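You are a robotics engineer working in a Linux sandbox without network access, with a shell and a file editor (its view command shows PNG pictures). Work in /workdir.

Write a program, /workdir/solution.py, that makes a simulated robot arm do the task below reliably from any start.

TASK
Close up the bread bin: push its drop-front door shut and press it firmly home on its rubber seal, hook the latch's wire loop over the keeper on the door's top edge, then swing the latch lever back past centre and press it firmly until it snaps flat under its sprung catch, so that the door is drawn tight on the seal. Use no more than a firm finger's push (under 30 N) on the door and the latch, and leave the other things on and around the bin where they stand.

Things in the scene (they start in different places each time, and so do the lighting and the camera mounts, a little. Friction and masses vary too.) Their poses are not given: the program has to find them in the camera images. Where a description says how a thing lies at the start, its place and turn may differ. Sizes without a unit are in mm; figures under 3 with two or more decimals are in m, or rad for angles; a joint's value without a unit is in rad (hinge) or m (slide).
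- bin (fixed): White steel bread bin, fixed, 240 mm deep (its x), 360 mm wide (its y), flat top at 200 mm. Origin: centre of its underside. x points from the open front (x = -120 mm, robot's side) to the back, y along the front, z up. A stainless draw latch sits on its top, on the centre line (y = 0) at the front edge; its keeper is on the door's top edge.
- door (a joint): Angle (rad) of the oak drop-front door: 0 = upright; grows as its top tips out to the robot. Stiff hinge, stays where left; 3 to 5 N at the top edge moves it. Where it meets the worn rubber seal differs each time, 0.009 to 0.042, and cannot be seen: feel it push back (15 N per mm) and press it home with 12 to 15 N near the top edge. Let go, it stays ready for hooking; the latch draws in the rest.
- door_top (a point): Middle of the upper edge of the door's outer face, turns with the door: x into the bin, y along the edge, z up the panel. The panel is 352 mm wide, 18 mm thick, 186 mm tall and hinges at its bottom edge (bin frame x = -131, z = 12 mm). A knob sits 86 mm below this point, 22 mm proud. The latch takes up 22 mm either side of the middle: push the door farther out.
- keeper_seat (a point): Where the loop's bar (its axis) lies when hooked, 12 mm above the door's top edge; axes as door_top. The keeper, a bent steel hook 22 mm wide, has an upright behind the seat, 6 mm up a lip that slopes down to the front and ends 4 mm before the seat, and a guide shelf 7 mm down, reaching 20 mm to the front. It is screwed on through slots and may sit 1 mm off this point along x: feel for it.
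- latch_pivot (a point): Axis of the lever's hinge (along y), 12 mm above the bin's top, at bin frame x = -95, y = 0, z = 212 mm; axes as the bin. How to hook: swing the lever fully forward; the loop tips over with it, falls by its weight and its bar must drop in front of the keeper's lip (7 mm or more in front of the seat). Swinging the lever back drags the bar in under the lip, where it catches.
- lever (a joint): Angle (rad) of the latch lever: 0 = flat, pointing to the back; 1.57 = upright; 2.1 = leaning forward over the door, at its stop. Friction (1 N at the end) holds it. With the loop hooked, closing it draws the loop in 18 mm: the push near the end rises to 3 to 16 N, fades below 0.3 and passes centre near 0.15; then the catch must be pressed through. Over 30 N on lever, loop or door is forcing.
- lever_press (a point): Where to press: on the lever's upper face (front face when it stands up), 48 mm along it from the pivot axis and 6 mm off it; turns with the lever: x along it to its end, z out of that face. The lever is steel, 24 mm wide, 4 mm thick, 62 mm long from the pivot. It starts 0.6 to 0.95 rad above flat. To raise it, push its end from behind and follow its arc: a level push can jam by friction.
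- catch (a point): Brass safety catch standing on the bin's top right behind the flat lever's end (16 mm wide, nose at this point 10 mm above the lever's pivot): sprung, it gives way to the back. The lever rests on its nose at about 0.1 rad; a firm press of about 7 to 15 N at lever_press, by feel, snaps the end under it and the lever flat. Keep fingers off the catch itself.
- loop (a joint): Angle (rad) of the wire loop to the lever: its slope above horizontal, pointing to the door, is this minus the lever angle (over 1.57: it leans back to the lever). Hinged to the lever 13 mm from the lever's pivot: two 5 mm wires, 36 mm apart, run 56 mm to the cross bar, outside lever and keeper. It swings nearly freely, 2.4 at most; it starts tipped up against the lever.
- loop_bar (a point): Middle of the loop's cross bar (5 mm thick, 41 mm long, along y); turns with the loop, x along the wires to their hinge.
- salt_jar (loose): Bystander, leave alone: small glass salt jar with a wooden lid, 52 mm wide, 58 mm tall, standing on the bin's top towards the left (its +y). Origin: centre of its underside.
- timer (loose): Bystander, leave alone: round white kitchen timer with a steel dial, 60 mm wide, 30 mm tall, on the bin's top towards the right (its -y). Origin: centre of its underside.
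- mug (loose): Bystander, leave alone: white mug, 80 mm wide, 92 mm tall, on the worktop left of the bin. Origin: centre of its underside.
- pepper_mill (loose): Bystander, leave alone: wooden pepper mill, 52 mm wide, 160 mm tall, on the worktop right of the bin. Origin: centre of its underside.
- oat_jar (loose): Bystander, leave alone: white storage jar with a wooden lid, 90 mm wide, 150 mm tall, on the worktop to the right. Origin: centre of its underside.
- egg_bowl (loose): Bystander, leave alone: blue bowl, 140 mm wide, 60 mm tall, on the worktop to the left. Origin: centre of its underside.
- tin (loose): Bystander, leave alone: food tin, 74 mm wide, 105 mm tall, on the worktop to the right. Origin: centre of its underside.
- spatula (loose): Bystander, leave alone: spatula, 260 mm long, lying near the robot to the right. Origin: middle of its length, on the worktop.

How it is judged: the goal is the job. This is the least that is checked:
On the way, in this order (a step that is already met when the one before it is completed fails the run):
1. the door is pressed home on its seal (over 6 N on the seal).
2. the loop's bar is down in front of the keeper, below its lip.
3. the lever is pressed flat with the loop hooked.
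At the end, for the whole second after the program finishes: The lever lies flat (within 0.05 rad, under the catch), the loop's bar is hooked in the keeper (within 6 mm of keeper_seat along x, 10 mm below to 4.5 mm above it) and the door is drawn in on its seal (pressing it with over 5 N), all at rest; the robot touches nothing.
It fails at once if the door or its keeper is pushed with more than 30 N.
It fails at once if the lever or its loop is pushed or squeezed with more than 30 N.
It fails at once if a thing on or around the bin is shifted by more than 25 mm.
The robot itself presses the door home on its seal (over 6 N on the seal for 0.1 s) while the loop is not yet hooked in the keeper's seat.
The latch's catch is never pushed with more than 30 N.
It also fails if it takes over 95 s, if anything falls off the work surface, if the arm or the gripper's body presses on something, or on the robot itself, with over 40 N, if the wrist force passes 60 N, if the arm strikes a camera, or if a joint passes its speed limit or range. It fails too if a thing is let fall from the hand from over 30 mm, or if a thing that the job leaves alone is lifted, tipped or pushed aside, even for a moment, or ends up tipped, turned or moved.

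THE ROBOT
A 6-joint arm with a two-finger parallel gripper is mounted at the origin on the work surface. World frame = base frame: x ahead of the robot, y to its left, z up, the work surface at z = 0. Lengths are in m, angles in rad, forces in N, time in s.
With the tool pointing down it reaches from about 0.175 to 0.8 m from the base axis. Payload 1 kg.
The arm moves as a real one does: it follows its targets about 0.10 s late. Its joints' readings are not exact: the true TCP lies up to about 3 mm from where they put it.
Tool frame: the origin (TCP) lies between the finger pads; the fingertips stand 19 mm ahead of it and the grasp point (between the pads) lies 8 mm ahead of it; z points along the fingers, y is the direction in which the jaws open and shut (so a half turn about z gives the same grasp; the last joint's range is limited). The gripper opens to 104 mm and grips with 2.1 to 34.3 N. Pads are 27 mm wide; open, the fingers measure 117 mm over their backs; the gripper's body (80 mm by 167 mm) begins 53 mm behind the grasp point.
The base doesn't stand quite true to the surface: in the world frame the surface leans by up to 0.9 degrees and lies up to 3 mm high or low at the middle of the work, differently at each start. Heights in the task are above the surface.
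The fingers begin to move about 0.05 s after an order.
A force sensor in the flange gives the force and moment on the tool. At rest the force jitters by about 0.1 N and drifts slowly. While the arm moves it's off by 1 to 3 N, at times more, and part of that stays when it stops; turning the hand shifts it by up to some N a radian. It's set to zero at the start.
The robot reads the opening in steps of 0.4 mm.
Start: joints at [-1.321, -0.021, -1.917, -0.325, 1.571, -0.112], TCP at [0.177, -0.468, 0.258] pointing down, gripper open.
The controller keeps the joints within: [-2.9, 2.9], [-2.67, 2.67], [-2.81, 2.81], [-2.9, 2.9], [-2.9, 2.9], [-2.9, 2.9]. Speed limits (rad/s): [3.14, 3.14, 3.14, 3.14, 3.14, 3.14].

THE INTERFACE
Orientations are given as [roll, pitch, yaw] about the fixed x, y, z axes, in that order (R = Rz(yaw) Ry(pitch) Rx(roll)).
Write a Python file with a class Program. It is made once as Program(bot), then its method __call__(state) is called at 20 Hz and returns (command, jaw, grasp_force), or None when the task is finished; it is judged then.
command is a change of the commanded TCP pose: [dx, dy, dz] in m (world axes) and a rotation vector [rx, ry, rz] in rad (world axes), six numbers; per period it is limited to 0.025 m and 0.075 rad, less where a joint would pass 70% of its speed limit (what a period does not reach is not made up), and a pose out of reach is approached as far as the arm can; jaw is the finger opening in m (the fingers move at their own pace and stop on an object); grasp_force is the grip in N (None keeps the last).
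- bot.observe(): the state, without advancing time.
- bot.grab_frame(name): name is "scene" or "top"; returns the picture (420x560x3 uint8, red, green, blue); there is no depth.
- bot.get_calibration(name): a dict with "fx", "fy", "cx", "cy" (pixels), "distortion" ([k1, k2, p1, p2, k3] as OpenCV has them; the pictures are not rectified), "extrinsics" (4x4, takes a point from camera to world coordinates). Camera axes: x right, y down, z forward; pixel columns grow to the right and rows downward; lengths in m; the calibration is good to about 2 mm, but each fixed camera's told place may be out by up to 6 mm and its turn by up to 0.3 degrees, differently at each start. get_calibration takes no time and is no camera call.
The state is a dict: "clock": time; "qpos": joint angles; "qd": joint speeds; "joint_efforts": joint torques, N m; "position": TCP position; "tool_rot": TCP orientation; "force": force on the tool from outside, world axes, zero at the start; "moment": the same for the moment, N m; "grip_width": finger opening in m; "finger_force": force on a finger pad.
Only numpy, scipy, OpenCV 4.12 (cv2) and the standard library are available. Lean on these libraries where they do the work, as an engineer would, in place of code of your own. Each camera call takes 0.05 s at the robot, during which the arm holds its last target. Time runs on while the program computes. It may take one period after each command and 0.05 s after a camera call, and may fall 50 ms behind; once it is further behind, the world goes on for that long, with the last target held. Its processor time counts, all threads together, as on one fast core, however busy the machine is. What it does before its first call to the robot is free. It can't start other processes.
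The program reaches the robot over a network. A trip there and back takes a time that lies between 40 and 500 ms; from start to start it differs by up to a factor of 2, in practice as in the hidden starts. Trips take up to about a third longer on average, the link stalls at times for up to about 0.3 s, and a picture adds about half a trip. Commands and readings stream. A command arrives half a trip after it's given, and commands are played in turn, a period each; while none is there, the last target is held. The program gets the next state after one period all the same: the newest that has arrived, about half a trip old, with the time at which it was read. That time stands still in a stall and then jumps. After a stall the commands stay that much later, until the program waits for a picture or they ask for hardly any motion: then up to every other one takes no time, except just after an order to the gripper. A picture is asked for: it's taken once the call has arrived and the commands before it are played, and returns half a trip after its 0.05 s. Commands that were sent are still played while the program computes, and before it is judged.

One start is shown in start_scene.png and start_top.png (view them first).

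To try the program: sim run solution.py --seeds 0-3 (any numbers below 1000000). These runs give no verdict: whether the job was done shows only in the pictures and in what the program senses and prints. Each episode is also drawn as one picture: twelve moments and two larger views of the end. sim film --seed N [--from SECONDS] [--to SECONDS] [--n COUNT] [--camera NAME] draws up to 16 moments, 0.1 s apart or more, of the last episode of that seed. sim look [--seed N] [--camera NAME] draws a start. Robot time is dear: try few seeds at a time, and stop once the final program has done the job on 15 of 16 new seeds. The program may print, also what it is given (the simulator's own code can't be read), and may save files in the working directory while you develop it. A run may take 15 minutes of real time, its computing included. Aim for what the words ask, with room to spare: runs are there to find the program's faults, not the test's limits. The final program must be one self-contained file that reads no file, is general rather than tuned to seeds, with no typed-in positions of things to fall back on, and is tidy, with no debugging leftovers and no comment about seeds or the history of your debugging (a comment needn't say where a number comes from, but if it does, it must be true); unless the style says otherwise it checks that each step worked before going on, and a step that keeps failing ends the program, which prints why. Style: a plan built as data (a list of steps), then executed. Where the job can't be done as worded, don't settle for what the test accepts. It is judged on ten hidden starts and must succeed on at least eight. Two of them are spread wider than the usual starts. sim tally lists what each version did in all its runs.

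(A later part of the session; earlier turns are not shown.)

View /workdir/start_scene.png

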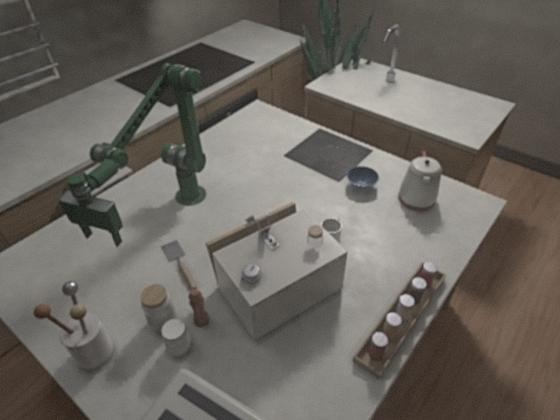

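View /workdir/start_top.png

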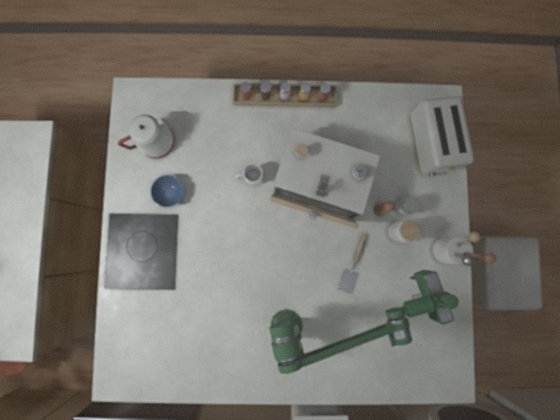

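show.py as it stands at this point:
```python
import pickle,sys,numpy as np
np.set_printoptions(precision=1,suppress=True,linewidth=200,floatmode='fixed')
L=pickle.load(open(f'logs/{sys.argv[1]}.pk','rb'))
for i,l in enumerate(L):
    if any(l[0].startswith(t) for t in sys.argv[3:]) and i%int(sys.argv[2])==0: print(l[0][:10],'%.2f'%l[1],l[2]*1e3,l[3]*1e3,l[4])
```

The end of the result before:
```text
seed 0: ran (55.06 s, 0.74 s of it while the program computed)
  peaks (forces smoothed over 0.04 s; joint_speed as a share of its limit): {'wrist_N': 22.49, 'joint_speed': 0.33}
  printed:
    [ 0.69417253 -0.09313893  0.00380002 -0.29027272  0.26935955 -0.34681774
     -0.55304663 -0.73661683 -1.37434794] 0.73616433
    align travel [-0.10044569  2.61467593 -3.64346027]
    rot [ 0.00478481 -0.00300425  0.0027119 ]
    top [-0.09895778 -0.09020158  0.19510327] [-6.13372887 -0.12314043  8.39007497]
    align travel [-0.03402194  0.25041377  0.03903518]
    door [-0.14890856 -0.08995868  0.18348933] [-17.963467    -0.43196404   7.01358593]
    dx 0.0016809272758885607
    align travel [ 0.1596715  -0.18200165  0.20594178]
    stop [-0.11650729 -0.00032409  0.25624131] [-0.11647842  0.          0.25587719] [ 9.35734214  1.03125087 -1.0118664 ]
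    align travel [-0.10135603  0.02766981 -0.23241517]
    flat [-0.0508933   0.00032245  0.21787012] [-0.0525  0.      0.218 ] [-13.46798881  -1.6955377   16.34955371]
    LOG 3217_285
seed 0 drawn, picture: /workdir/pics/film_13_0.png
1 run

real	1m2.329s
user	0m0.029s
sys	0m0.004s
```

View /workdir/pics/film_13_0.png

```bash
cd /workdir; python3 show.py 3217_285 2 top door raise close snap off
```

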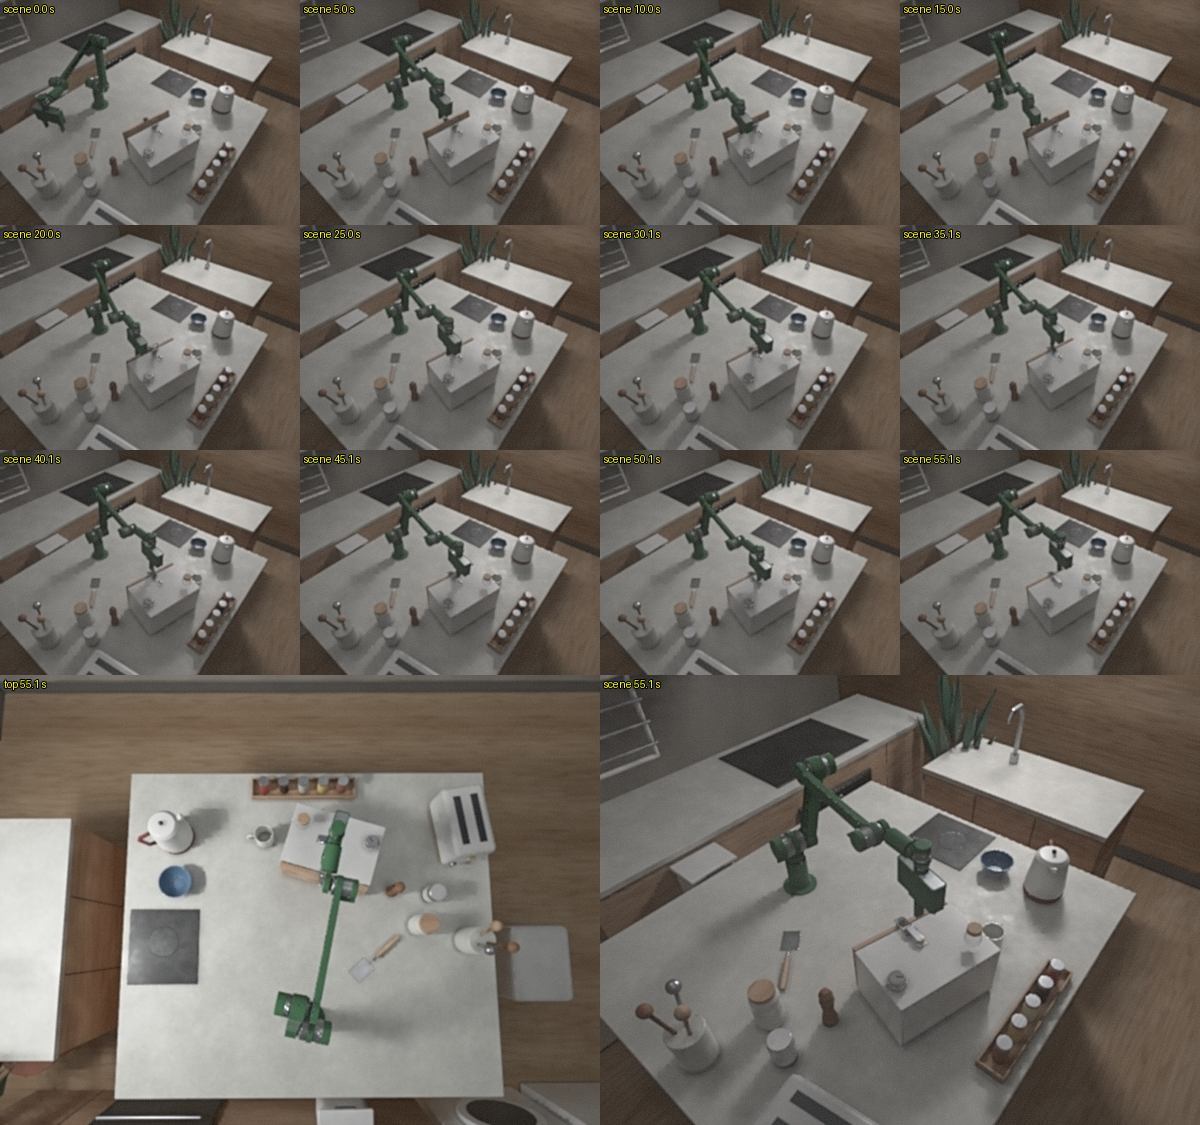

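```text
top 7.13 [-100.0  -90.0  214.7] [-100.1  -90.3  214.8] [-0.2  0.1  0.0]
top 7.23 [-100.0  -90.0  214.1] [-100.1  -90.2  214.8] [0.0 0.3 0.1]
top 7.33 [-100.0  -90.0  213.5] [-100.0  -90.2  214.7] [ 0.0  0.0 -0.1]
top 7.43 [-100.0  -90.0  212.9] [-100.1  -90.2  214.0] [ 0.4 -0.1  0.0]
top 7.53 [-100.0  -90.0  212.3] [-100.1  -90.2  213.4] [0.7 0.4 0.1]
top 7.63 [-100.0  -90.0  211.7] [-100.1  -90.2  212.8] [0.6 0.4 0.1]
top 7.74 [-100.0  -90.0  211.1] [-100.1  -90.2  212.1] [ 0.5  0.6 -0.0]
top 7.83 [-100.0  -90.0  210.5] [-100.1  -90.2  211.6] [0.5 0.4 0.3]
top 7.94 [-100.0  -90.0  209.9] [-100.1  -90.2  210.9] [0.6 0.4 0.2]
top 8.03 [-100.0  -90.0  209.3] [-100.1  -90.2  210.4] [0.5 0.1 0.2]
top 8.13 [-100.0  -90.0  208.7] [-100.1  -90.2  209.8] [0.6 0.3 0.1]
top 8.23 [-100.0  -90.0  208.1] [-100.1  -90.2  209.2] [0.4 0.1 0.6]
top 8.33 [-100.0  -90.0  207.5] [-100.1  -90.2  208.6] [ 0.5 -0.5  0.8]
top 8.44 [-100.0  -90.0  206.9] [-100.1  -90.2  207.9] [-0.0 -0.1  0.5]
top 8.53 [-100.0  -90.0  206.3] [-100.1  -90.2  207.4] [0.4 0.4 0.3]
top 8.64 [-100.0  -90.0  205.7] [-100.1  -90.2  206.7] [ 0.2 -0.2  0.3]
top 8.73 [-100.0  -90.0  205.1] [-100.1  -90.2  206.2] [0.7 0.2 0.4]
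top 8.83 [-100.0  -90.0  204.5] [-100.1  -90.2  205.6] [0.3 0.2 0.2]
top 8.93 [-100.0  -90.0  203.9] [-100.1  -90.2  205.0] [-0.0  0.0  0.2]
top 9.03 [-100.0  -90.0  203.3] [-100.1  -90.2  204.4] [ 0.3 -0.4  0.6]
top 9.13 [-100.0  -90.0  202.7] [-100.1  -90.2  203.8] [ 0.1 -0.2  0.3]
top 9.23 [-100.0  -90.0  202.1] [-100.1  -90.2  203.2] [ 0.1 -0.1  0.4]
top 9.33 [-100.0  -90.0  201.5] [-100.1  -90.2  202.6] [0.5 0.2 0.5]
top 9.44 [-100.0  -90.0  200.9] [-100.1  -90.2  201.9] [0.0 0.1 0.5]
top 9.53 [-100.0  -90.0  200.3] [-100.1  -90.2  201.4] [ 0.8 -0.0 -0.1]
top 9.63 [-100.0  -90.0  199.7] [-100.1  -90.2  201.0] [ 0.4 -0.0  0.2]
top 9.74 [-100.0  -90.0  199.1] [-100.1  -90.2  200.4] [ 0.2 -0.3  0.2]
top 9.83 [-100.0  -90.0  198.5] [-100.1  -90.2  199.9] [ 0.6 -0.2  0.6]
top 9.94 [-100.0  -90.0  197.9] [-100.1  -90.2  199.2] [ 0.5 -0.1  0.6]
top 10.03 [-100.0  -90.0  197.3] [-100.1  -90.2  198.7] [ 0.2 -0.0  0.1]
top 10.13 [-100.0  -90.0  196.7] [-100.1  -90.2  198.1] [0.7 0.3 0.3]
top 10.23 [-100.0  -90.0  196.1] [-100.1  -90.2  197.5] [0.4 0.0 0.3]
top 10.33 [-100.0  -90.0  195.5] [-100.1  -90.2  196.9] [0.7 0.1 0.3]
top 10.44 [-100.0  -90.0  194.9] [-100.1  -90.2  196.2] [0.3 0.4 0.4]
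top 10.53 [-100.0  -90.0  194.3] [-100.1  -90.2  195.7] [0.3 0.3 0.2]
top 10.63 [-100.0  -90.0  193.7] [-100.0  -90.2  195.3] [ 0.2 -0.1  1.4]
top 10.73 [-100.0  -90.0  193.1] [-99.8 -90.2 195.2] [-1.2  0.0  2.5]
top 10.83 [-100.0  -90.0  192.5] [-99.7 -90.2 195.2] [-2.8  0.1  4.9]
top 10.93 [-100.0  -90.0  191.9] [-99.5 -90.2 195.1] [-4.4  0.2  6.5]
top 11.03 [-100.0  -90.0  191.9] [-99.3 -90.2 195.1] [-5.2  0.2  7.7]
top 11.13 [-100.0  -90.0  191.9] [-99.1 -90.2 195.1] [-6.0 -0.2  8.6]
top 11.23 [-100.0  -90.0  191.9] [-99.0 -90.2 195.1] [-5.8  0.2  8.3]
top 11.33 [-100.0  -90.0  191.9] [-99.0 -90.2 195.1] [-6.2 -0.1  8.4]
top 11.43 [-100.0  -90.0  191.9] [-99.0 -90.2 195.1] [-6.3  0.2  8.5]
top 11.53 [-100.0  -90.0  191.9] [-99.0 -90.2 195.1] [-6.3 -0.2  8.7]
door 15.13 [-211.7  -90.0  168.8] [-213.1  -90.2  168.0] [0.0 0.0 0.0]
door 15.23 [-208.9  -90.0  170.0] [-213.1  -90.2  168.0] [ 0.2 -0.3 -0.1]
door 15.33 [-206.1  -90.0  171.1] [-213.1  -90.0  167.2] [-0.3  0.1 -0.6]
door 15.43 [-203.3  -90.0  172.2] [-210.4  -89.9  168.4] [ 0.2 -0.2 -0.6]
door 15.54 [-200.5  -90.0  173.2] [-207.0  -90.0  170.2] [-0.0 -0.5 -0.6]
door 15.63 [-197.7  -90.0  174.2] [-204.2  -89.9  171.4] [ 0.6  0.3 -0.6]
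door 15.73 [-194.8  -90.0  175.2] [-201.3  -90.0  172.7] [ 0.6  0.3 -0.3]
door 15.83 [-192.0  -90.0  176.1] [-198.4  -89.9  173.7] [-0.4 -0.0 -0.3]
door 15.93 [-189.1  -90.0  176.9] [-196.2  -90.0  174.2] [-4.2  0.6  1.0]
door 16.03 [-186.2  -90.0  177.7] [-193.2  -89.9  175.2] [-3.6 -0.1  1.2]
door 16.13 [-183.3  -90.0  178.5] [-190.2  -89.9  176.1] [-4.2 -0.1  0.6]
door 16.23 [-180.4  -90.0  179.2] [-187.1  -90.0  177.0] [-3.9  0.1  0.7]
door 16.33 [-177.5  -90.0  179.9] [-184.2  -89.9  177.8] [-4.0 -0.1  0.6]
door 16.40 [-174.5  -90.0  180.5] [-182.2  -89.9  178.4] [-3.9 -0.6 -0.0]
door 16.53 [-171.6  -90.0  181.1] [-178.5  -90.0  179.3] [-3.0  0.0 -0.3]
door 16.64 [-168.6  -90.0  181.6] [-176.7  -89.9  179.7] [-3.8  0.4 -0.3]
door 16.73 [-165.7  -90.0  182.1] [-174.3  -89.9  180.2] [-3.3  0.4 -0.2]
door 16.83 [-163.2  -90.0  182.4] [-171.3  -90.0  180.8] [-3.0  0.2 -0.5]
door 16.93 [-162.7  -90.0  182.5] [-168.3  -89.9  181.3] [-2.4 -0.5 -1.0]
door 17.03 [-162.2  -90.0  182.6] [-165.4  -89.9  181.8] [-2.9 -0.0 -0.0]
door 17.13 [-161.7  -90.0  182.6] [-163.5  -90.0  182.1] [-2.7  0.0 -0.5]
door 17.24 [-161.2  -90.0  182.7] [-162.8  -90.0  182.2] [-2.6 -0.1 -1.1]
door 17.33 [-160.7  -90.0  182.8] [-162.3  -90.0  182.2] [-2.6 -0.2 -1.5]
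door 17.44 [-160.2  -90.0  182.8] [-161.8  -89.9  182.3] [-2.5 -0.7 -1.6]
door 17.53 [-159.7  -90.0  182.9] [-161.3  -89.9  182.4] [-2.5 -0.7 -2.2]
door 17.63 [-159.2  -90.0  182.9] [-160.8  -90.0  182.5] [-2.8 -0.3 -2.4]
door 17.73 [-158.7  -90.0  183.0] [-160.3  -89.9  182.5] [-3.0 -0.1 -2.1]
door 17.84 [-158.2  -90.0  183.1] [-159.8  -90.0  182.6] [-3.0  0.3 -1.8]
door 17.93 [-157.7  -90.0  183.1] [-159.3  -89.9  182.7] [-2.6  0.2 -1.6]
door 18.04 [-157.2  -90.0  183.2] [-158.8  -89.9  182.7] [-2.2  0.1 -1.5]
door 18.13 [-156.7  -90.0  183.2] [-158.3  -90.0  182.8] [-2.4  0.2 -1.6]
door 18.23 [-156.2  -90.0  183.3] [-157.8  -90.0  182.8] [-2.5 -0.5 -1.9]
door 18.33 [-155.7  -90.0  183.3] [-157.3  -90.0  182.9] [-2.0 -0.5 -2.0]
door 18.43 [-155.2  -90.0  183.4] [-156.8  -89.9  182.9] [-2.4 -0.5 -1.7]
door 18.53 [-154.7  -90.0  183.4] [-156.3  -90.0  183.0] [-2.2 -0.3 -1.4]
door 18.63 [-154.2  -90.0  183.5] [-155.8  -89.9  183.0] [-2.3 -0.1 -2.3]
door 18.73 [-153.7  -90.0  183.5] [-155.3  -90.0  183.1] [-2.6  0.1 -2.1]
door 18.83 [-153.2  -90.0  183.6] [-154.8  -89.9  183.2] [-2.7  0.2 -2.1]
door 18.94 [-152.7  -90.0  183.6] [-154.3  -89.9  183.2] [-1.8 -0.4 -2.1]
door 19.03 [-152.2  -90.0  183.6] [-153.8  -89.9  183.3] [-2.1 -0.3 -2.2]
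door 19.13 [-151.7  -90.0  183.7] [-153.3  -89.9  183.4] [-1.9 -0.1 -2.1]
door 19.23 [-151.3  -90.0  183.7] [-152.7  -89.9  183.4] [-2.5  0.4 -1.8]
door 19.33 [-150.8  -90.0  183.7] [-152.3  -89.9  183.5] [-2.7 -0.2 -2.5]
door 19.43 [-150.3  -90.0  183.8] [-151.8  -89.9  183.5] [-2.5  0.1 -2.2]
door 19.54 [-149.8  -90.0  183.8] [-151.2  -89.9  183.6] [-2.1  0.1 -1.9]
door 19.63 [-149.3  -90.0  183.8] [-150.8  -89.9  183.6] [-2.1  0.7 -1.8]
door 19.73 [-148.8  -90.0  183.9] [-150.3  -89.9  183.6] [-2.2  0.3 -1.5]
door 19.83 [-148.3  -90.0  183.9] [-150.0  -89.9  183.5] [-4.2  0.1 -0.8]
door 19.93 [-147.8  -90.0  183.9] [-149.8  -89.9  183.5] [-6.8  0.2  0.4]
door 20.03 [-147.3  -90.0  184.0] [-149.6  -89.9  183.5] [-9.0 -0.0  1.9]
door 20.13 [-146.8  -90.0  184.0] [-149.4  -89.9  183.5] [-11.4   0.1   3.3]
door 20.23 [-146.5  -90.0  184.0] [-149.2  -90.0  183.5] [-13.6  -0.1   4.2]
door 20.33 [-146.5  -90.0  184.0] [-149.1  -90.0  183.5] [-15.8  -0.1   5.6]
door 20.43 [-146.5  -90.0  184.0] [-148.9  -90.0  183.5] [-17.5  -0.4   6.6]
door 20.53 [-146.5  -90.0  184.0] [-148.9  -90.0  183.5] [-17.8  -0.2   6.7]
door 20.64 [-146.5  -90.0  184.0] [-148.9  -90.0  183.5] [-17.8  -0.6   6.7]
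door 20.73 [-146.5  -90.0  184.0] [-148.9  -90.0  183.5] [-18.0  -0.1   6.7]
dooroff 20.83 [-147.0  -90.0  184.0] [-148.9  -90.0  183.5] [-18.0  -0.4   7.0]
dooroff 20.94 [-148.0  -90.0  184.0] [-148.9  -90.0  183.5] [-17.9  -0.5   6.7]
dooroff 21.03 [-149.0  -90.0  184.0] [-148.9  -90.0  183.5] [-17.9  -0.3   6.7]
dooroff 21.13 [-150.0  -90.0  184.0] [-148.9  -90.0  183.5] [-14.8  -0.4   4.1]
dooroff 21.23 [-151.0  -90.0  184.0] [-149.2  -89.9  183.6] [-10.0  -0.6   2.2]
dooroff 21.34 [-152.0  -90.0  184.0] [-149.5  -89.9  183.6] [-5.9 -0.3 -0.2]
dooroff 21.43 [-153.0  -90.0  184.0] [-149.9  -89.9  183.6] [-2.2  0.1 -2.1]
dooroff 21.53 [-154.0  -90.0  184.0] [-150.0  -89.7  184.8] [-0.7  0.2 -0.8]
dooroff 21.63 [-155.0  -90.0  184.0] [-150.9  -89.0  185.6] [ 0.4 -0.0 -1.0]
dooroff 21.73 [-156.0  -90.0  184.0] [-152.6  -89.3  185.0] [ 0.4  0.6 -0.6]
dooroff 21.83 [-157.0  -90.0  184.0] [-154.0  -89.5  184.6] [0.5 0.5 0.0]
dooroff 21.93 [-158.0  -90.0  184.0] [-155.4  -89.7  184.2] [0.4 0.1 0.4]
dooroff 22.03 [-158.5  -90.0  184.0] [-156.6  -89.8  184.0] [0.2 0.3 0.0]
raise 29.33 [-31.0   0.0 238.7] [-28.4  -0.1 238.6] [-0.1  0.0  0.1]
raise 29.43 [-33.5   0.0 238.7] [-28.4  -0.1 238.5] [0.2 0.1 0.7]
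raise 29.53 [-36.0   0.0 238.7] [-30.4  -0.3 236.5] [-0.7  0.9 -0.7]
raise 29.63 [-38.5   0.0 238.7] [-32.7  -0.5 236.9] [ 0.1  0.2 -0.8]
raise 29.73 [-40.0   0.0 240.6] [-35.1  -0.7 237.7] [ 0.1  0.6 -0.1]
raise 29.83 [-41.6   0.0 242.6] [-37.6  -0.8 238.2] [ 0.2  0.6 -0.3]
raise 29.93 [-43.3   0.0 244.4] [-39.2  -0.7 240.0] [ 0.1  0.4 -0.1]
raise 30.03 [-45.0   0.0 246.2] [-40.9  -0.4 242.2] [ 0.5 -0.1 -0.2]
raise 30.13 [-46.8   0.0 247.9] [-42.6  -0.3 244.1] [-0.1  0.4  0.1]
raise 30.15 [-48.7   0.0 249.6] [-42.9  -0.3 244.4] [0.0 0.2 0.1]
raise 30.33 [-50.6   0.0 251.1] [-45.5  -0.1 247.2] [ 0.3  0.1 -0.1]
raise 30.43 [-52.7   0.0 252.6] [-46.0  -0.2 247.2] [ 0.9 -0.2 -0.4]
raise 30.53 [-54.7   0.0 254.0] [-47.4  -0.1 248.2] [ 0.3 -0.3  0.1]
raise 30.64 [-56.8   0.0 255.3] [-49.3  -0.1 250.1] [-0.2  0.2 -0.4]
raise 30.73 [-59.0   0.0 256.6] [-51.1  -0.1 251.6] [-0.3  0.4  0.1]
raise 30.84 [-61.2   0.0 257.7] [-53.2  -0.1 253.1] [ 1.4  0.5 -0.4]
raise 30.93 [-63.5   0.0 258.8] [-55.1  -0.1 254.4] [ 0.7  0.2 -0.5]
raise 31.03 [-65.8   0.0 259.7] [-57.3  -0.1 255.7] [ 1.2 -0.1 -0.9]
raise 31.13 [-68.2   0.0 260.6] [-59.5  -0.1 256.9] [ 1.4  0.2 -0.2]
raise 31.23 [-70.5   0.0 261.4] [-61.8  -0.2 258.0] [ 1.4  0.6 -0.9]
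raise 31.33 [-73.0   0.0 262.0] [-64.0  -0.2 259.1] [1.1 0.1 0.0]
raise 31.43 [-75.4   0.0 262.6] [-66.4  -0.2 260.0] [ 1.1 -0.2 -0.2]
raise 31.53 [-77.8   0.0 263.1] [-68.7  -0.2 260.8] [1.0 0.4 0.0]
raise 31.63 [-80.3   0.0 263.5] [-71.1  -0.2 261.6] [0.8 0.3 0.1]
raise 31.74 [-82.8   0.0 263.8] [-73.8  -0.2 262.3] [0.8 0.3 0.2]
raise 31.82 [-85.3   0.0 263.9] [-75.7  -0.2 262.7] [1.3 0.3 0.2]
raise 31.82 [-87.8   0.0 264.0] [-75.7  -0.2 262.7] [1.3 0.3 0.2]
raise 32.03 [-90.3   0.0 264.0] [-81.0  -0.2 263.5] [1.0 0.4 0.1]
raise 32.13 [-92.8   0.0 263.9] [-83.4  -0.2 263.8] [ 0.9  0.1 -0.0]
raise 32.24 [-95.3   0.0 263.6] [-86.1  -0.2 263.9] [ 0.8  0.3 -0.7]
raise 32.33 [-97.7   0.0 263.2] [-88.4  -0.2 263.9] [ 0.7  0.0 -0.5]
raise 32.43 [-100.2    0.0  262.7] [-90.9  -0.2 263.9] [ 1.0 -0.2 -0.8]
raise 32.53 [-102.6    0.0  262.1] [-93.4  -0.2 263.7] [ 1.4 -0.0 -0.8]
raise 32.63 [-105.0    0.0  261.3] [-95.9  -0.2 263.4] [ 1.4 -0.5 -0.3]
raise 32.73 [-107.2    0.0  260.6] [-98.3  -0.3 263.0] [ 1.5  0.7 -0.3]
raise 32.83 [-107.8    0.0  260.3] [-100.7   -0.2  262.6] [ 0.9  0.1 -0.4]
raise 32.93 [-108.3    0.0  260.1] [-103.1   -0.2  262.0] [ 1.2 -0.4 -0.3]
raise 33.03 [-108.9    0.0  259.9] [-105.5   -0.2  261.3] [ 1.2  0.3 -0.4]
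raise 33.13 [-109.4    0.0  259.6] [-107.1   -0.2  260.7] [ 1.5  0.6 -0.6]
raise 33.23 [-110.0    0.0  259.4] [-107.8   -0.2  260.4] [ 1.6  0.2 -0.1]
raise 33.33 [-110.5    0.0  259.2] [-108.4   -0.2  260.2] [ 1.6  0.5 -0.3]
raise 33.43 [-111.1    0.0  258.9] [-108.9   -0.2  259.9] [1.7 0.2 0.2]
raise 33.54 [-111.6    0.0  258.6] [-109.5   -0.2  259.7] [ 1.0  0.3 -0.3]
raise 33.63 [-112.1    0.0  258.4] [-110.0   -0.2  259.4] [ 1.3  0.4 -0.5]
raise 33.74 [-112.7    0.0  258.1] [-110.6   -0.2  259.2] [ 1.2  0.2 -0.6]
raise 33.83 [-113.2    0.0  257.8] [-111.1   -0.2  258.9] [1.6 0.3 0.0]
raise 33.93 [-113.7    0.0  257.5] [-111.6   -0.2  258.7] [ 1.1 -0.2  0.2]
raise 34.03 [-114.2    0.0  257.2] [-112.2   -0.2  258.4] [ 1.0 -0.1  0.2]
raise 34.13 [-114.8    0.0  256.9] [-112.7   -0.2  258.1] [ 1.1 -0.1  0.2]
raise 34.23 [-115.3    0.0  256.6] [-113.3   -0.2  257.8] [1.2 0.1 0.0]
raise 34.33 [-115.8    0.0  256.3] [-113.8   -0.2  257.5] [ 1.4  0.2 -0.1]
raise 34.44 [-116.3    0.0  256.0] [-114.3   -0.2  257.2] [ 1.5 -0.2  0.2]
raise 34.53 [-116.8    0.0  255.7] [-114.8   -0.2  256.9] [ 1.0 -0.0  0.5]
raise 34.63 [-117.3    0.0  255.3] [-115.3   -0.2  256.6] [1.1 0.3 0.6]
raise 34.73 [-117.8    0.0  255.0] [-115.9   -0.2  256.3] [1.2 0.2 0.7]
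raise 34.83 [-118.3    0.0  254.7] [-116.1   -0.2  256.2] [2.3 0.4 0.6]
raise 34.93 [-118.8    0.0  254.3] [-116.3   -0.2  256.2] [ 4.2  0.8 -0.2]
raise 35.04 [-119.3    0.0  254.0] [-116.3   -0.3  256.2] [ 5.9  1.9 -0.1]
raise 35.13 [-119.3    0.0  254.0] [-116.4   -0.3  256.2] [ 8.0  1.4 -0.9]
raise 35.23 [-119.3    0.0  254.0] [-116.5   -0.3  256.2] [ 9.1  1.5 -0.7]
raise 35.33 [-119.3    0.0  254.0] [-116.5   -0.3  256.2] [ 9.2  1.3 -0.9]
raise 35.43 [-119.3    0.0  254.0] [-116.5   -0.3  256.2] [ 9.6  1.2 -1.0]
raise 35.53 [-119.3    0.0  254.0] [-116.5   -0.3  256.2] [ 9.4  1.0 -1.0]
close 38.54 [-148.5    0.0  249.5] [-150.1   -0.0  249.3] [ 0.1  0.0 -0.1]
close 38.63 [-147.0    0.0  249.5] [-150.0   -0.0  249.2] [-0.5  0.3  0.0]
close 38.73 [-145.5    0.0  249.5] [-149.7    0.0  247.8] [-0.4  0.6 -0.2]
close 38.83 [-144.0    0.0  249.5] [-148.1    0.0  248.1] [-0.7  0.3 -0.0]
close 38.93 [-142.5    0.0  249.5] [-146.3    0.0  248.6] [-0.5  0.8 -0.7]
close 39.03 [-141.0    0.0  249.5] [-144.6   -0.0  248.9] [-0.7  0.3 -0.4]
close 39.13 [-139.5    0.0  249.5] [-143.0   -0.1  249.1] [-1.1  1.0 -0.4]
close 39.23 [-138.0    0.0  249.5] [-141.5   -0.1  249.1] [-1.3  0.5 -0.6]
close 39.34 [-136.7    0.0  250.3] [-139.8   -0.1  249.2] [-1.0  0.8 -0.3]
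close 39.43 [-135.5    0.0  251.2] [-138.5   -0.1  249.3] [-0.5  0.1 -0.1]
close 39.54 [-134.2    0.0  252.0] [-137.2   -0.1  249.9] [-2.2  0.1  0.2]
close 39.63 [-133.0    0.0  252.8] [-136.0   -0.1  250.7] [-2.1  0.4  0.6]
close 39.73 [-131.6    0.0  253.5] [-134.7   -0.1  251.5] [-1.9  0.1  0.5]
close 39.83 [-130.3    0.0  254.2] [-133.4   -0.1  252.3] [-1.9  0.5  0.0]
close 39.93 [-129.0    0.0  254.9] [-132.0   -0.1  253.1] [-1.9  0.3  0.3]
close 40.03 [-127.6    0.0  255.5] [-130.7   -0.1  253.8] [-2.1  0.5 -0.6]
close 40.13 [-126.3    0.0  256.1] [-129.4   -0.1  254.4] [-2.2  0.2 -0.4]
close 40.23 [-124.9    0.0  256.7] [-128.0   -0.1  255.1] [-1.8 -0.1 -0.3]
close 40.33 [-123.5    0.0  257.3] [-126.7   -0.1  255.7] [-1.7  0.3 -0.7]
close 40.43 [-122.1    0.0  257.8] [-125.3   -0.1  256.3] [-2.2  0.4  0.0]
close 40.53 [-120.7    0.0  258.3] [-123.9   -0.1  256.8] [-1.5  0.4 -0.1]
close 40.63 [-119.2    0.0  258.7] [-122.5   -0.1  257.3] [-1.9  0.3  0.1]
close 40.73 [-117.8    0.0  259.1] [-121.1   -0.1  257.8] [-2.0 -0.1 -0.3]
close 40.84 [-116.3    0.0  259.5] [-119.6   -0.1  258.3] [-2.2  0.2 -0.5]
close 40.93 [-114.9    0.0  259.8] [-118.2   -0.1  258.7] [-2.1  0.3 -0.4]
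close 41.03 [-113.4    0.0  260.1] [-116.8   -0.1  259.0] [-1.9  0.3 -0.6]
close 41.13 [-111.9    0.0  260.4] [-115.3   -0.1  259.4] [-1.4  0.3 -0.8]
close 41.23 [-110.4    0.0  260.6] [-113.9   -0.1  259.7] [-1.3 -0.0 -1.1]
close 41.33 [-109.0    0.0  260.8] [-112.4   -0.1  259.9] [-1.3  0.3 -1.1]
close 41.43 [-107.5    0.0  261.0] [-110.9   -0.1  260.2] [-1.3  0.5 -1.4]
close 41.53 [-106.0    0.0  261.2] [-109.4   -0.1  260.5] [-1.7  0.3 -1.1]
close 41.63 [-104.5    0.0  261.3] [-107.9   -0.1  260.7] [-1.8  0.4 -1.2]
close 41.73 [-103.0    0.0  261.3] [-106.4   -0.1  260.8] [-1.8  0.3 -1.0]
close 41.83 [-101.5    0.0  261.4] [-105.0   -0.1  260.9] [-1.7 -0.1 -1.0]
close 41.94 [-100.0    0.0  261.3] [-103.4   -0.1  261.0] [-1.4 -0.3 -0.9]
close 42.03 [-98.5   0.0 261.3] [-102.0   -0.1  261.1] [-1.9 -0.0 -1.4]
close 42.13 [-97.0   0.0 261.1] [-100.5   -0.1  261.0] [-1.5 -0.1 -1.2]
close 42.23 [-95.5   0.0 261.0] [-98.9  -0.1 261.0] [-1.7  0.3 -0.6]
close 42.33 [-94.0   0.0 260.8] [-97.4  -0.1 261.0] [-1.9 -0.5 -0.8]
close 42.43 [-92.5   0.0 260.5] [-95.9  -0.1 260.9] [-1.6  0.2 -0.7]
close 42.53 [-91.1   0.0 260.2] [-94.5  -0.0 260.7] [-2.5  0.0 -0.4]
close 42.63 [-89.6   0.0 259.9] [-93.1  -0.0 260.4] [-2.7 -0.0 -0.2]
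close 42.73 [-88.1   0.0 259.5] [-91.6  -0.0 260.1] [-3.1  0.2 -0.2]
close 42.83 [-86.7   0.0 259.1] [-90.2  -0.0 259.8] [-3.3  0.3  0.3]
close 42.94 [-85.3   0.0 258.6] [-88.6  -0.0 259.4] [-4.4 -0.1  0.0]
close 43.03 [-83.9   0.0 258.1] [-87.3  -0.0 259.0] [-4.5  0.1  0.8]
close 43.14 [-82.5   0.0 257.6] [-85.8  -0.0 258.5] [-4.5  0.2  0.7]
close 43.23 [-81.1   0.0 256.9] [-84.5   0.0 258.0] [-4.8  0.1  1.2]
close 43.33 [-79.8   0.0 256.3] [-83.1   0.0 257.5] [-5.0  0.3  1.3]
close 43.43 [-78.4   0.0 255.6] [-81.7   0.0 256.9] [-5.5  0.1  1.1]
close 43.53 [-77.1   0.0 254.9] [-80.3   0.0 256.3] [-5.7 -0.2  1.2]
close 43.63 [-75.8   0.0 254.1] [-78.9   0.0 255.6] [-5.6 -0.4  1.3]
close 43.74 [-74.5   0.0 253.3] [-77.5   0.1 254.8] [-6.3 -0.1  1.6]
close 43.83 [-73.3   0.0 252.5] [-76.3   0.1 254.1] [-5.7 -0.0  1.4]
close 43.88 [-72.1   0.0 251.6] [-75.8   0.1 253.8] [-5.4 -0.4  1.2]
close 44.04 [-70.9   0.0 250.7] [-73.8   0.0 252.5] [-5.4 -0.7  1.6]
close 44.13 [-69.7   0.0 249.8] [-73.3   0.1 252.1] [-5.8 -0.4  1.1]
close 44.23 [-68.6   0.0 248.8] [-72.2   0.1 251.4] [-5.9 -0.3  1.4]
close 44.34 [-67.5   0.0 247.8] [-71.0   0.1 250.4] [-6.7 -0.3  1.0]
close 44.43 [-66.4   0.0 246.7] [-69.9   0.1 249.5] [-6.1  0.2  1.2]
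close 44.53 [-65.4   0.0 245.6] [-68.8   0.1 248.6] [-5.7  0.3  1.5]
close 44.63 [-64.4   0.0 244.5] [-67.6   0.1 247.6] [-5.5 -0.8  1.4]
close 44.73 [-63.4   0.0 243.4] [-66.5   0.1 246.5] [-5.9 -0.3  0.8]
close 44.83 [-62.5   0.0 242.2] [-65.5   0.1 245.4] [-5.5 -0.2  1.2]
close 44.93 [-61.6   0.0 241.0] [-64.4   0.2 244.3] [-5.0  0.4  0.8]
close 45.03 [-60.7   0.0 239.8] [-63.2   0.2 243.5] [-4.5  0.2  2.0]
close 45.13 [-59.9   0.0 238.5] [-62.2   0.2 242.5] [-4.3 -0.4  1.6]
close 45.23 [-59.1   0.0 237.3] [-61.3   0.2 241.3] [-4.1 -0.1  1.5]
close 45.34 [-58.3   0.0 236.0] [-60.4   0.2 239.9] [-3.9  0.8  1.4]
close 45.43 [-57.6   0.0 234.6] [-59.6   0.2 238.7] [-3.2  0.0  1.3]
close 45.53 [-57.0   0.0 233.3] [-58.8   0.2 237.4] [-2.7  0.6  1.3]
close 45.63 [-56.3   0.0 231.9] [-58.1   0.2 236.1] [-2.3  1.1  1.4]
close 45.73 [-55.8   0.0 230.5] [-57.4   0.2 234.7] [-2.1  1.3  1.8]
snap 45.84 [-55.4   0.0 229.7] [-56.7   0.2 233.2] [-1.5  1.3  1.4]
snap 45.93 [-55.3   0.0 229.4] [-56.1   0.1 231.9] [-1.3  1.8  0.8]
snap 46.04 [-55.2   0.0 229.0] [-55.5  -0.1 230.5] [-0.5  1.0  0.5]
snap 46.13 [-55.1   0.0 228.6] [-55.2  -0.4 229.9] [-1.0  0.8  0.8]
snap 46.23 [-54.9   0.0 228.2] [-55.0  -0.5 229.6] [-1.1  0.5  0.6]
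snap 46.33 [-54.8   0.0 227.8] [-54.8  -0.6 229.3] [-1.2  0.3  0.4]
snap 46.43 [-54.7   0.0 227.5] [-54.6  -0.6 229.0] [-1.1  0.5 -0.0]
snap 46.53 [-54.6   0.0 227.1] [-54.5  -0.6 228.6] [-0.6 -0.1  0.1]
snap 46.63 [-54.4   0.0 226.7] [-54.5  -0.6 228.0] [-0.2  0.2  0.4]
snap 46.73 [-54.3   0.0 226.3] [-54.6  -0.6 227.3] [-0.6  0.1  0.0]
snap 46.83 [-54.2   0.0 226.0] [-54.6  -0.7 226.7] [-0.4  0.4  0.1]
snap 46.93 [-54.1   0.0 225.6] [-54.5  -0.8 226.4] [-0.3  0.6  0.1]
snap 47.03 [-53.9   0.0 225.2] [-54.3  -0.7 226.0] [-0.5  0.7 -0.1]
snap 47.13 [-53.9   0.0 224.8] [-54.2  -0.5 225.7] [-0.6  0.8 -0.0]
snap 47.23 [-53.9   0.0 224.4] [-54.1  -0.4 225.3] [-0.8  0.8  0.1]
snap 47.33 [-53.9   0.0 224.0] [-54.0  -0.4 225.0] [-0.7  0.5  0.5]
snap 47.44 [-53.8   0.0 223.6] [-53.9  -0.3 224.5] [-0.5  0.5  0.1]
snap 47.53 [-53.8   0.0 223.2] [-53.9  -0.3 224.2] [-0.4 -0.1 -0.3]
snap 47.63 [-53.8   0.0 222.8] [-53.9  -0.3 223.8] [-0.6  0.1 -0.3]
snap 47.73 [-53.7   0.0 222.4] [-53.9  -0.3 223.4] [-0.9 -0.1  0.1]
snap 47.83 [-53.7   0.0 222.0] [-53.8  -0.3 223.2] [-1.4 -0.0  0.7]
snap 47.93 [-53.7   0.0 221.6] [-53.7  -0.3 223.1] [-1.6  0.3  1.7]
snap 48.03 [-53.6   0.0 221.2] [-53.6  -0.3 223.0] [-2.3 -0.1  2.5]
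snap 48.13 [-53.6   0.0 220.8] [-53.5  -0.2 222.8] [-3.5 -0.6  3.6]
snap 48.23 [-53.6   0.0 220.4] [-53.5  -0.2 222.7] [-4.8 -0.8  4.8]
snap 48.33 [-53.6   0.0 220.0] [-53.4  -0.2 222.6] [-5.5 -1.0  6.1]
snap 48.43 [-53.5   0.0 219.6] [-53.3  -0.2 222.5] [-6.2 -0.9  6.4]
snap 48.53 [-53.5   0.0 219.2] [-53.2  -0.2 222.5] [-6.8 -1.1  7.1]
snap 48.63 [-53.5   0.0 218.8] [-53.0  -0.2 222.4] [-6.9 -1.1  7.5]
snap 48.73 [-53.4   0.0 218.4] [-52.9  -0.2 222.4] [-7.4 -0.8  8.3]
snap 48.83 [-53.4   0.0 218.0] [-52.9  -0.2 222.3] [-8.4 -0.9  9.2]
snap 48.94 [-53.4   0.0 217.6] [-52.7  -0.1 222.2] [-8.6 -0.7  9.3]
snap 49.03 [-53.3   0.0 217.2] [-52.5  -0.1 221.9] [-6.7 -0.5  8.8]
snap 49.13 [-53.3   0.0 216.8] [-52.4  -0.1 221.7] [-8.0 -0.8  9.8]
snap 49.23 [-53.3   0.0 216.4] [-52.3  -0.0 221.6] [-6.6 -0.2  8.2]
snap 49.33 [-53.3   0.0 216.0] [-52.8   0.0 218.2] [-2.3  0.4  8.1]
snap 49.43 [-53.2   0.0 215.6] [-52.7   0.0 218.3] [-3.4 -0.2  5.7]
snap 49.53 [-53.2   0.0 215.2] [-52.7   0.0 218.2] [-4.6 -0.3  6.7]
snap 49.63 [-53.2   0.0 214.8] [-52.6   0.1 218.2] [-5.4 -0.4  7.3]
snap 49.73 [-53.1   0.0 214.4] [-52.6   0.1 218.2] [-6.4 -0.2  8.4]
snap 49.83 [-53.1   0.0 214.0] [-52.5   0.1 218.1] [-6.8 -0.5  8.9]
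snap 49.94 [-53.1   0.0 213.6] [-52.4   0.1 218.1] [-7.4 -0.8  9.5]
snap 50.03 [-53.0   0.0 213.2] [-52.3   0.1 218.1] [-7.3 -0.5  9.8]
snap 50.13 [-53.0   0.0 212.8] [-52.2   0.1 218.1] [-8.5 -0.6 10.8]
snap 50.23 [-53.0   0.0 212.4] [-52.0   0.2 218.1] [-8.3 -0.6 11.4]
snap 50.34 [-53.0   0.0 212.0] [-51.9   0.2 218.0] [-9.8 -0.7 12.4]
snap 50.43 [-52.9   0.0 211.6] [-51.8   0.2 218.0] [-9.8 -0.9 11.9]
snap 50.53 [-52.9   0.0 211.2] [-51.7   0.2 218.0] [-11.1  -1.0  13.3]
snap 50.63 [-52.9   0.0 210.8] [-51.7   0.2 218.0] [-11.8  -1.1  14.3]
snap 50.73 [-52.8   0.0 210.4] [-51.4   0.2 217.9] [-11.5  -1.2  14.7]
snap 50.73 [-52.8   0.0 210.0] [-51.4   0.2 217.9] [-11.5  -1.2  14.7]
snap 50.93 [-52.8   0.0 210.0] [-51.3   0.3 217.9] [-13.6  -1.5  16.1]
snap 51.03 [-52.8   0.0 210.0] [-51.3   0.2 217.9] [-14.6  -1.6  17.2]
snap 51.13 [-52.8   0.0 210.0] [-50.9   0.3 217.9] [-13.1  -1.7  16.5]
snap 51.23 [-52.8   0.0 210.0] [-50.9   0.3 217.9] [-13.5  -1.7  16.5]
snap 51.33 [-52.8   0.0 210.0] [-50.9   0.3 217.9] [-13.1  -1.7  16.5]
off 51.44 [-52.8   0.0 211.0] [-50.9   0.3 217.9] [-13.3  -1.8  16.4]
off 51.53 [-52.8   0.0 212.0] [-50.9   0.3 217.9] [-13.4  -1.7  16.4]
off 51.63 [-52.8   0.0 213.0] [-50.9   0.3 217.9] [-12.2  -1.3  16.4]
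off 51.73 [-52.8   0.0 214.0] [-51.0   0.3 217.9] [-9.1 -1.3 13.9]
off 51.84 [-52.8   0.0 215.0] [-51.0   0.3 218.0] [-5.9 -1.1 10.9]
off 51.93 [-52.8   0.0 216.0] [-51.1   0.3 218.1] [-3.2 -0.9  8.6]
off 52.03 [-52.8   0.0 217.0] [-51.2   0.3 218.2] [-0.6 -0.4  6.3]
off 52.13 [-52.8   0.0 218.0] [-51.3   0.3 218.3] [ 1.0 -0.3  4.8]
off 52.24 [-52.8   0.0 219.0] [-51.5   0.2 218.3] [2.1 0.2 3.2]
off 52.33 [-52.8   0.0 220.0] [-51.9   0.1 218.3] [2.5 0.5 3.5]
off 52.43 [-52.8   0.0 221.0] [-52.4   0.1 218.3] [2.0 0.2 3.4]
off 52.53 [-52.8   0.0 222.0] [-52.8   0.0 218.3] [1.9 0.2 3.1]
off 52.63 [-52.8   0.0 223.0] [-53.3   0.0 218.4] [1.8 0.3 2.0]
off 52.73 [-52.8   0.0 224.0] [-54.0  -0.0 218.4] [0.8 0.2 0.4]
off 52.83 [-52.8   0.0 225.0] [-54.6  -0.1 218.7] [ 0.2  0.3 -0.8]
off 52.93 [-52.8   0.0 228.5] [-54.1  -0.4 220.7] [-0.4 -0.1 -0.4]
off 53.04 [-52.8   0.0 237.5] [-53.6  -0.1 223.2] [-0.6  0.2 -0.9]
off 53.14 [-52.8   0.0 250.3] [-53.6  -0.0 227.0] [-0.3  0.9 -0.2]
off 53.23 [-52.8   0.0 265.0] [-53.4   0.1 235.1] [-0.1  0.5 -1.5]
off 53.33 [-52.8   0.0 279.7] [-53.0   0.1 247.9] [-1.1  0.6 -0.6]
off 53.44 [-52.8   0.0 292.5] [-52.9   0.2 263.6] [-0.9  0.3 -0.1]
off 53.53 [-52.8   0.0 301.6] [-52.8   0.2 277.2] [ 0.3 -0.4 -1.3]
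off 53.63 [-52.8   0.0 305.0] [-52.7   0.2 290.5] [-0.4  0.6  0.0]
```

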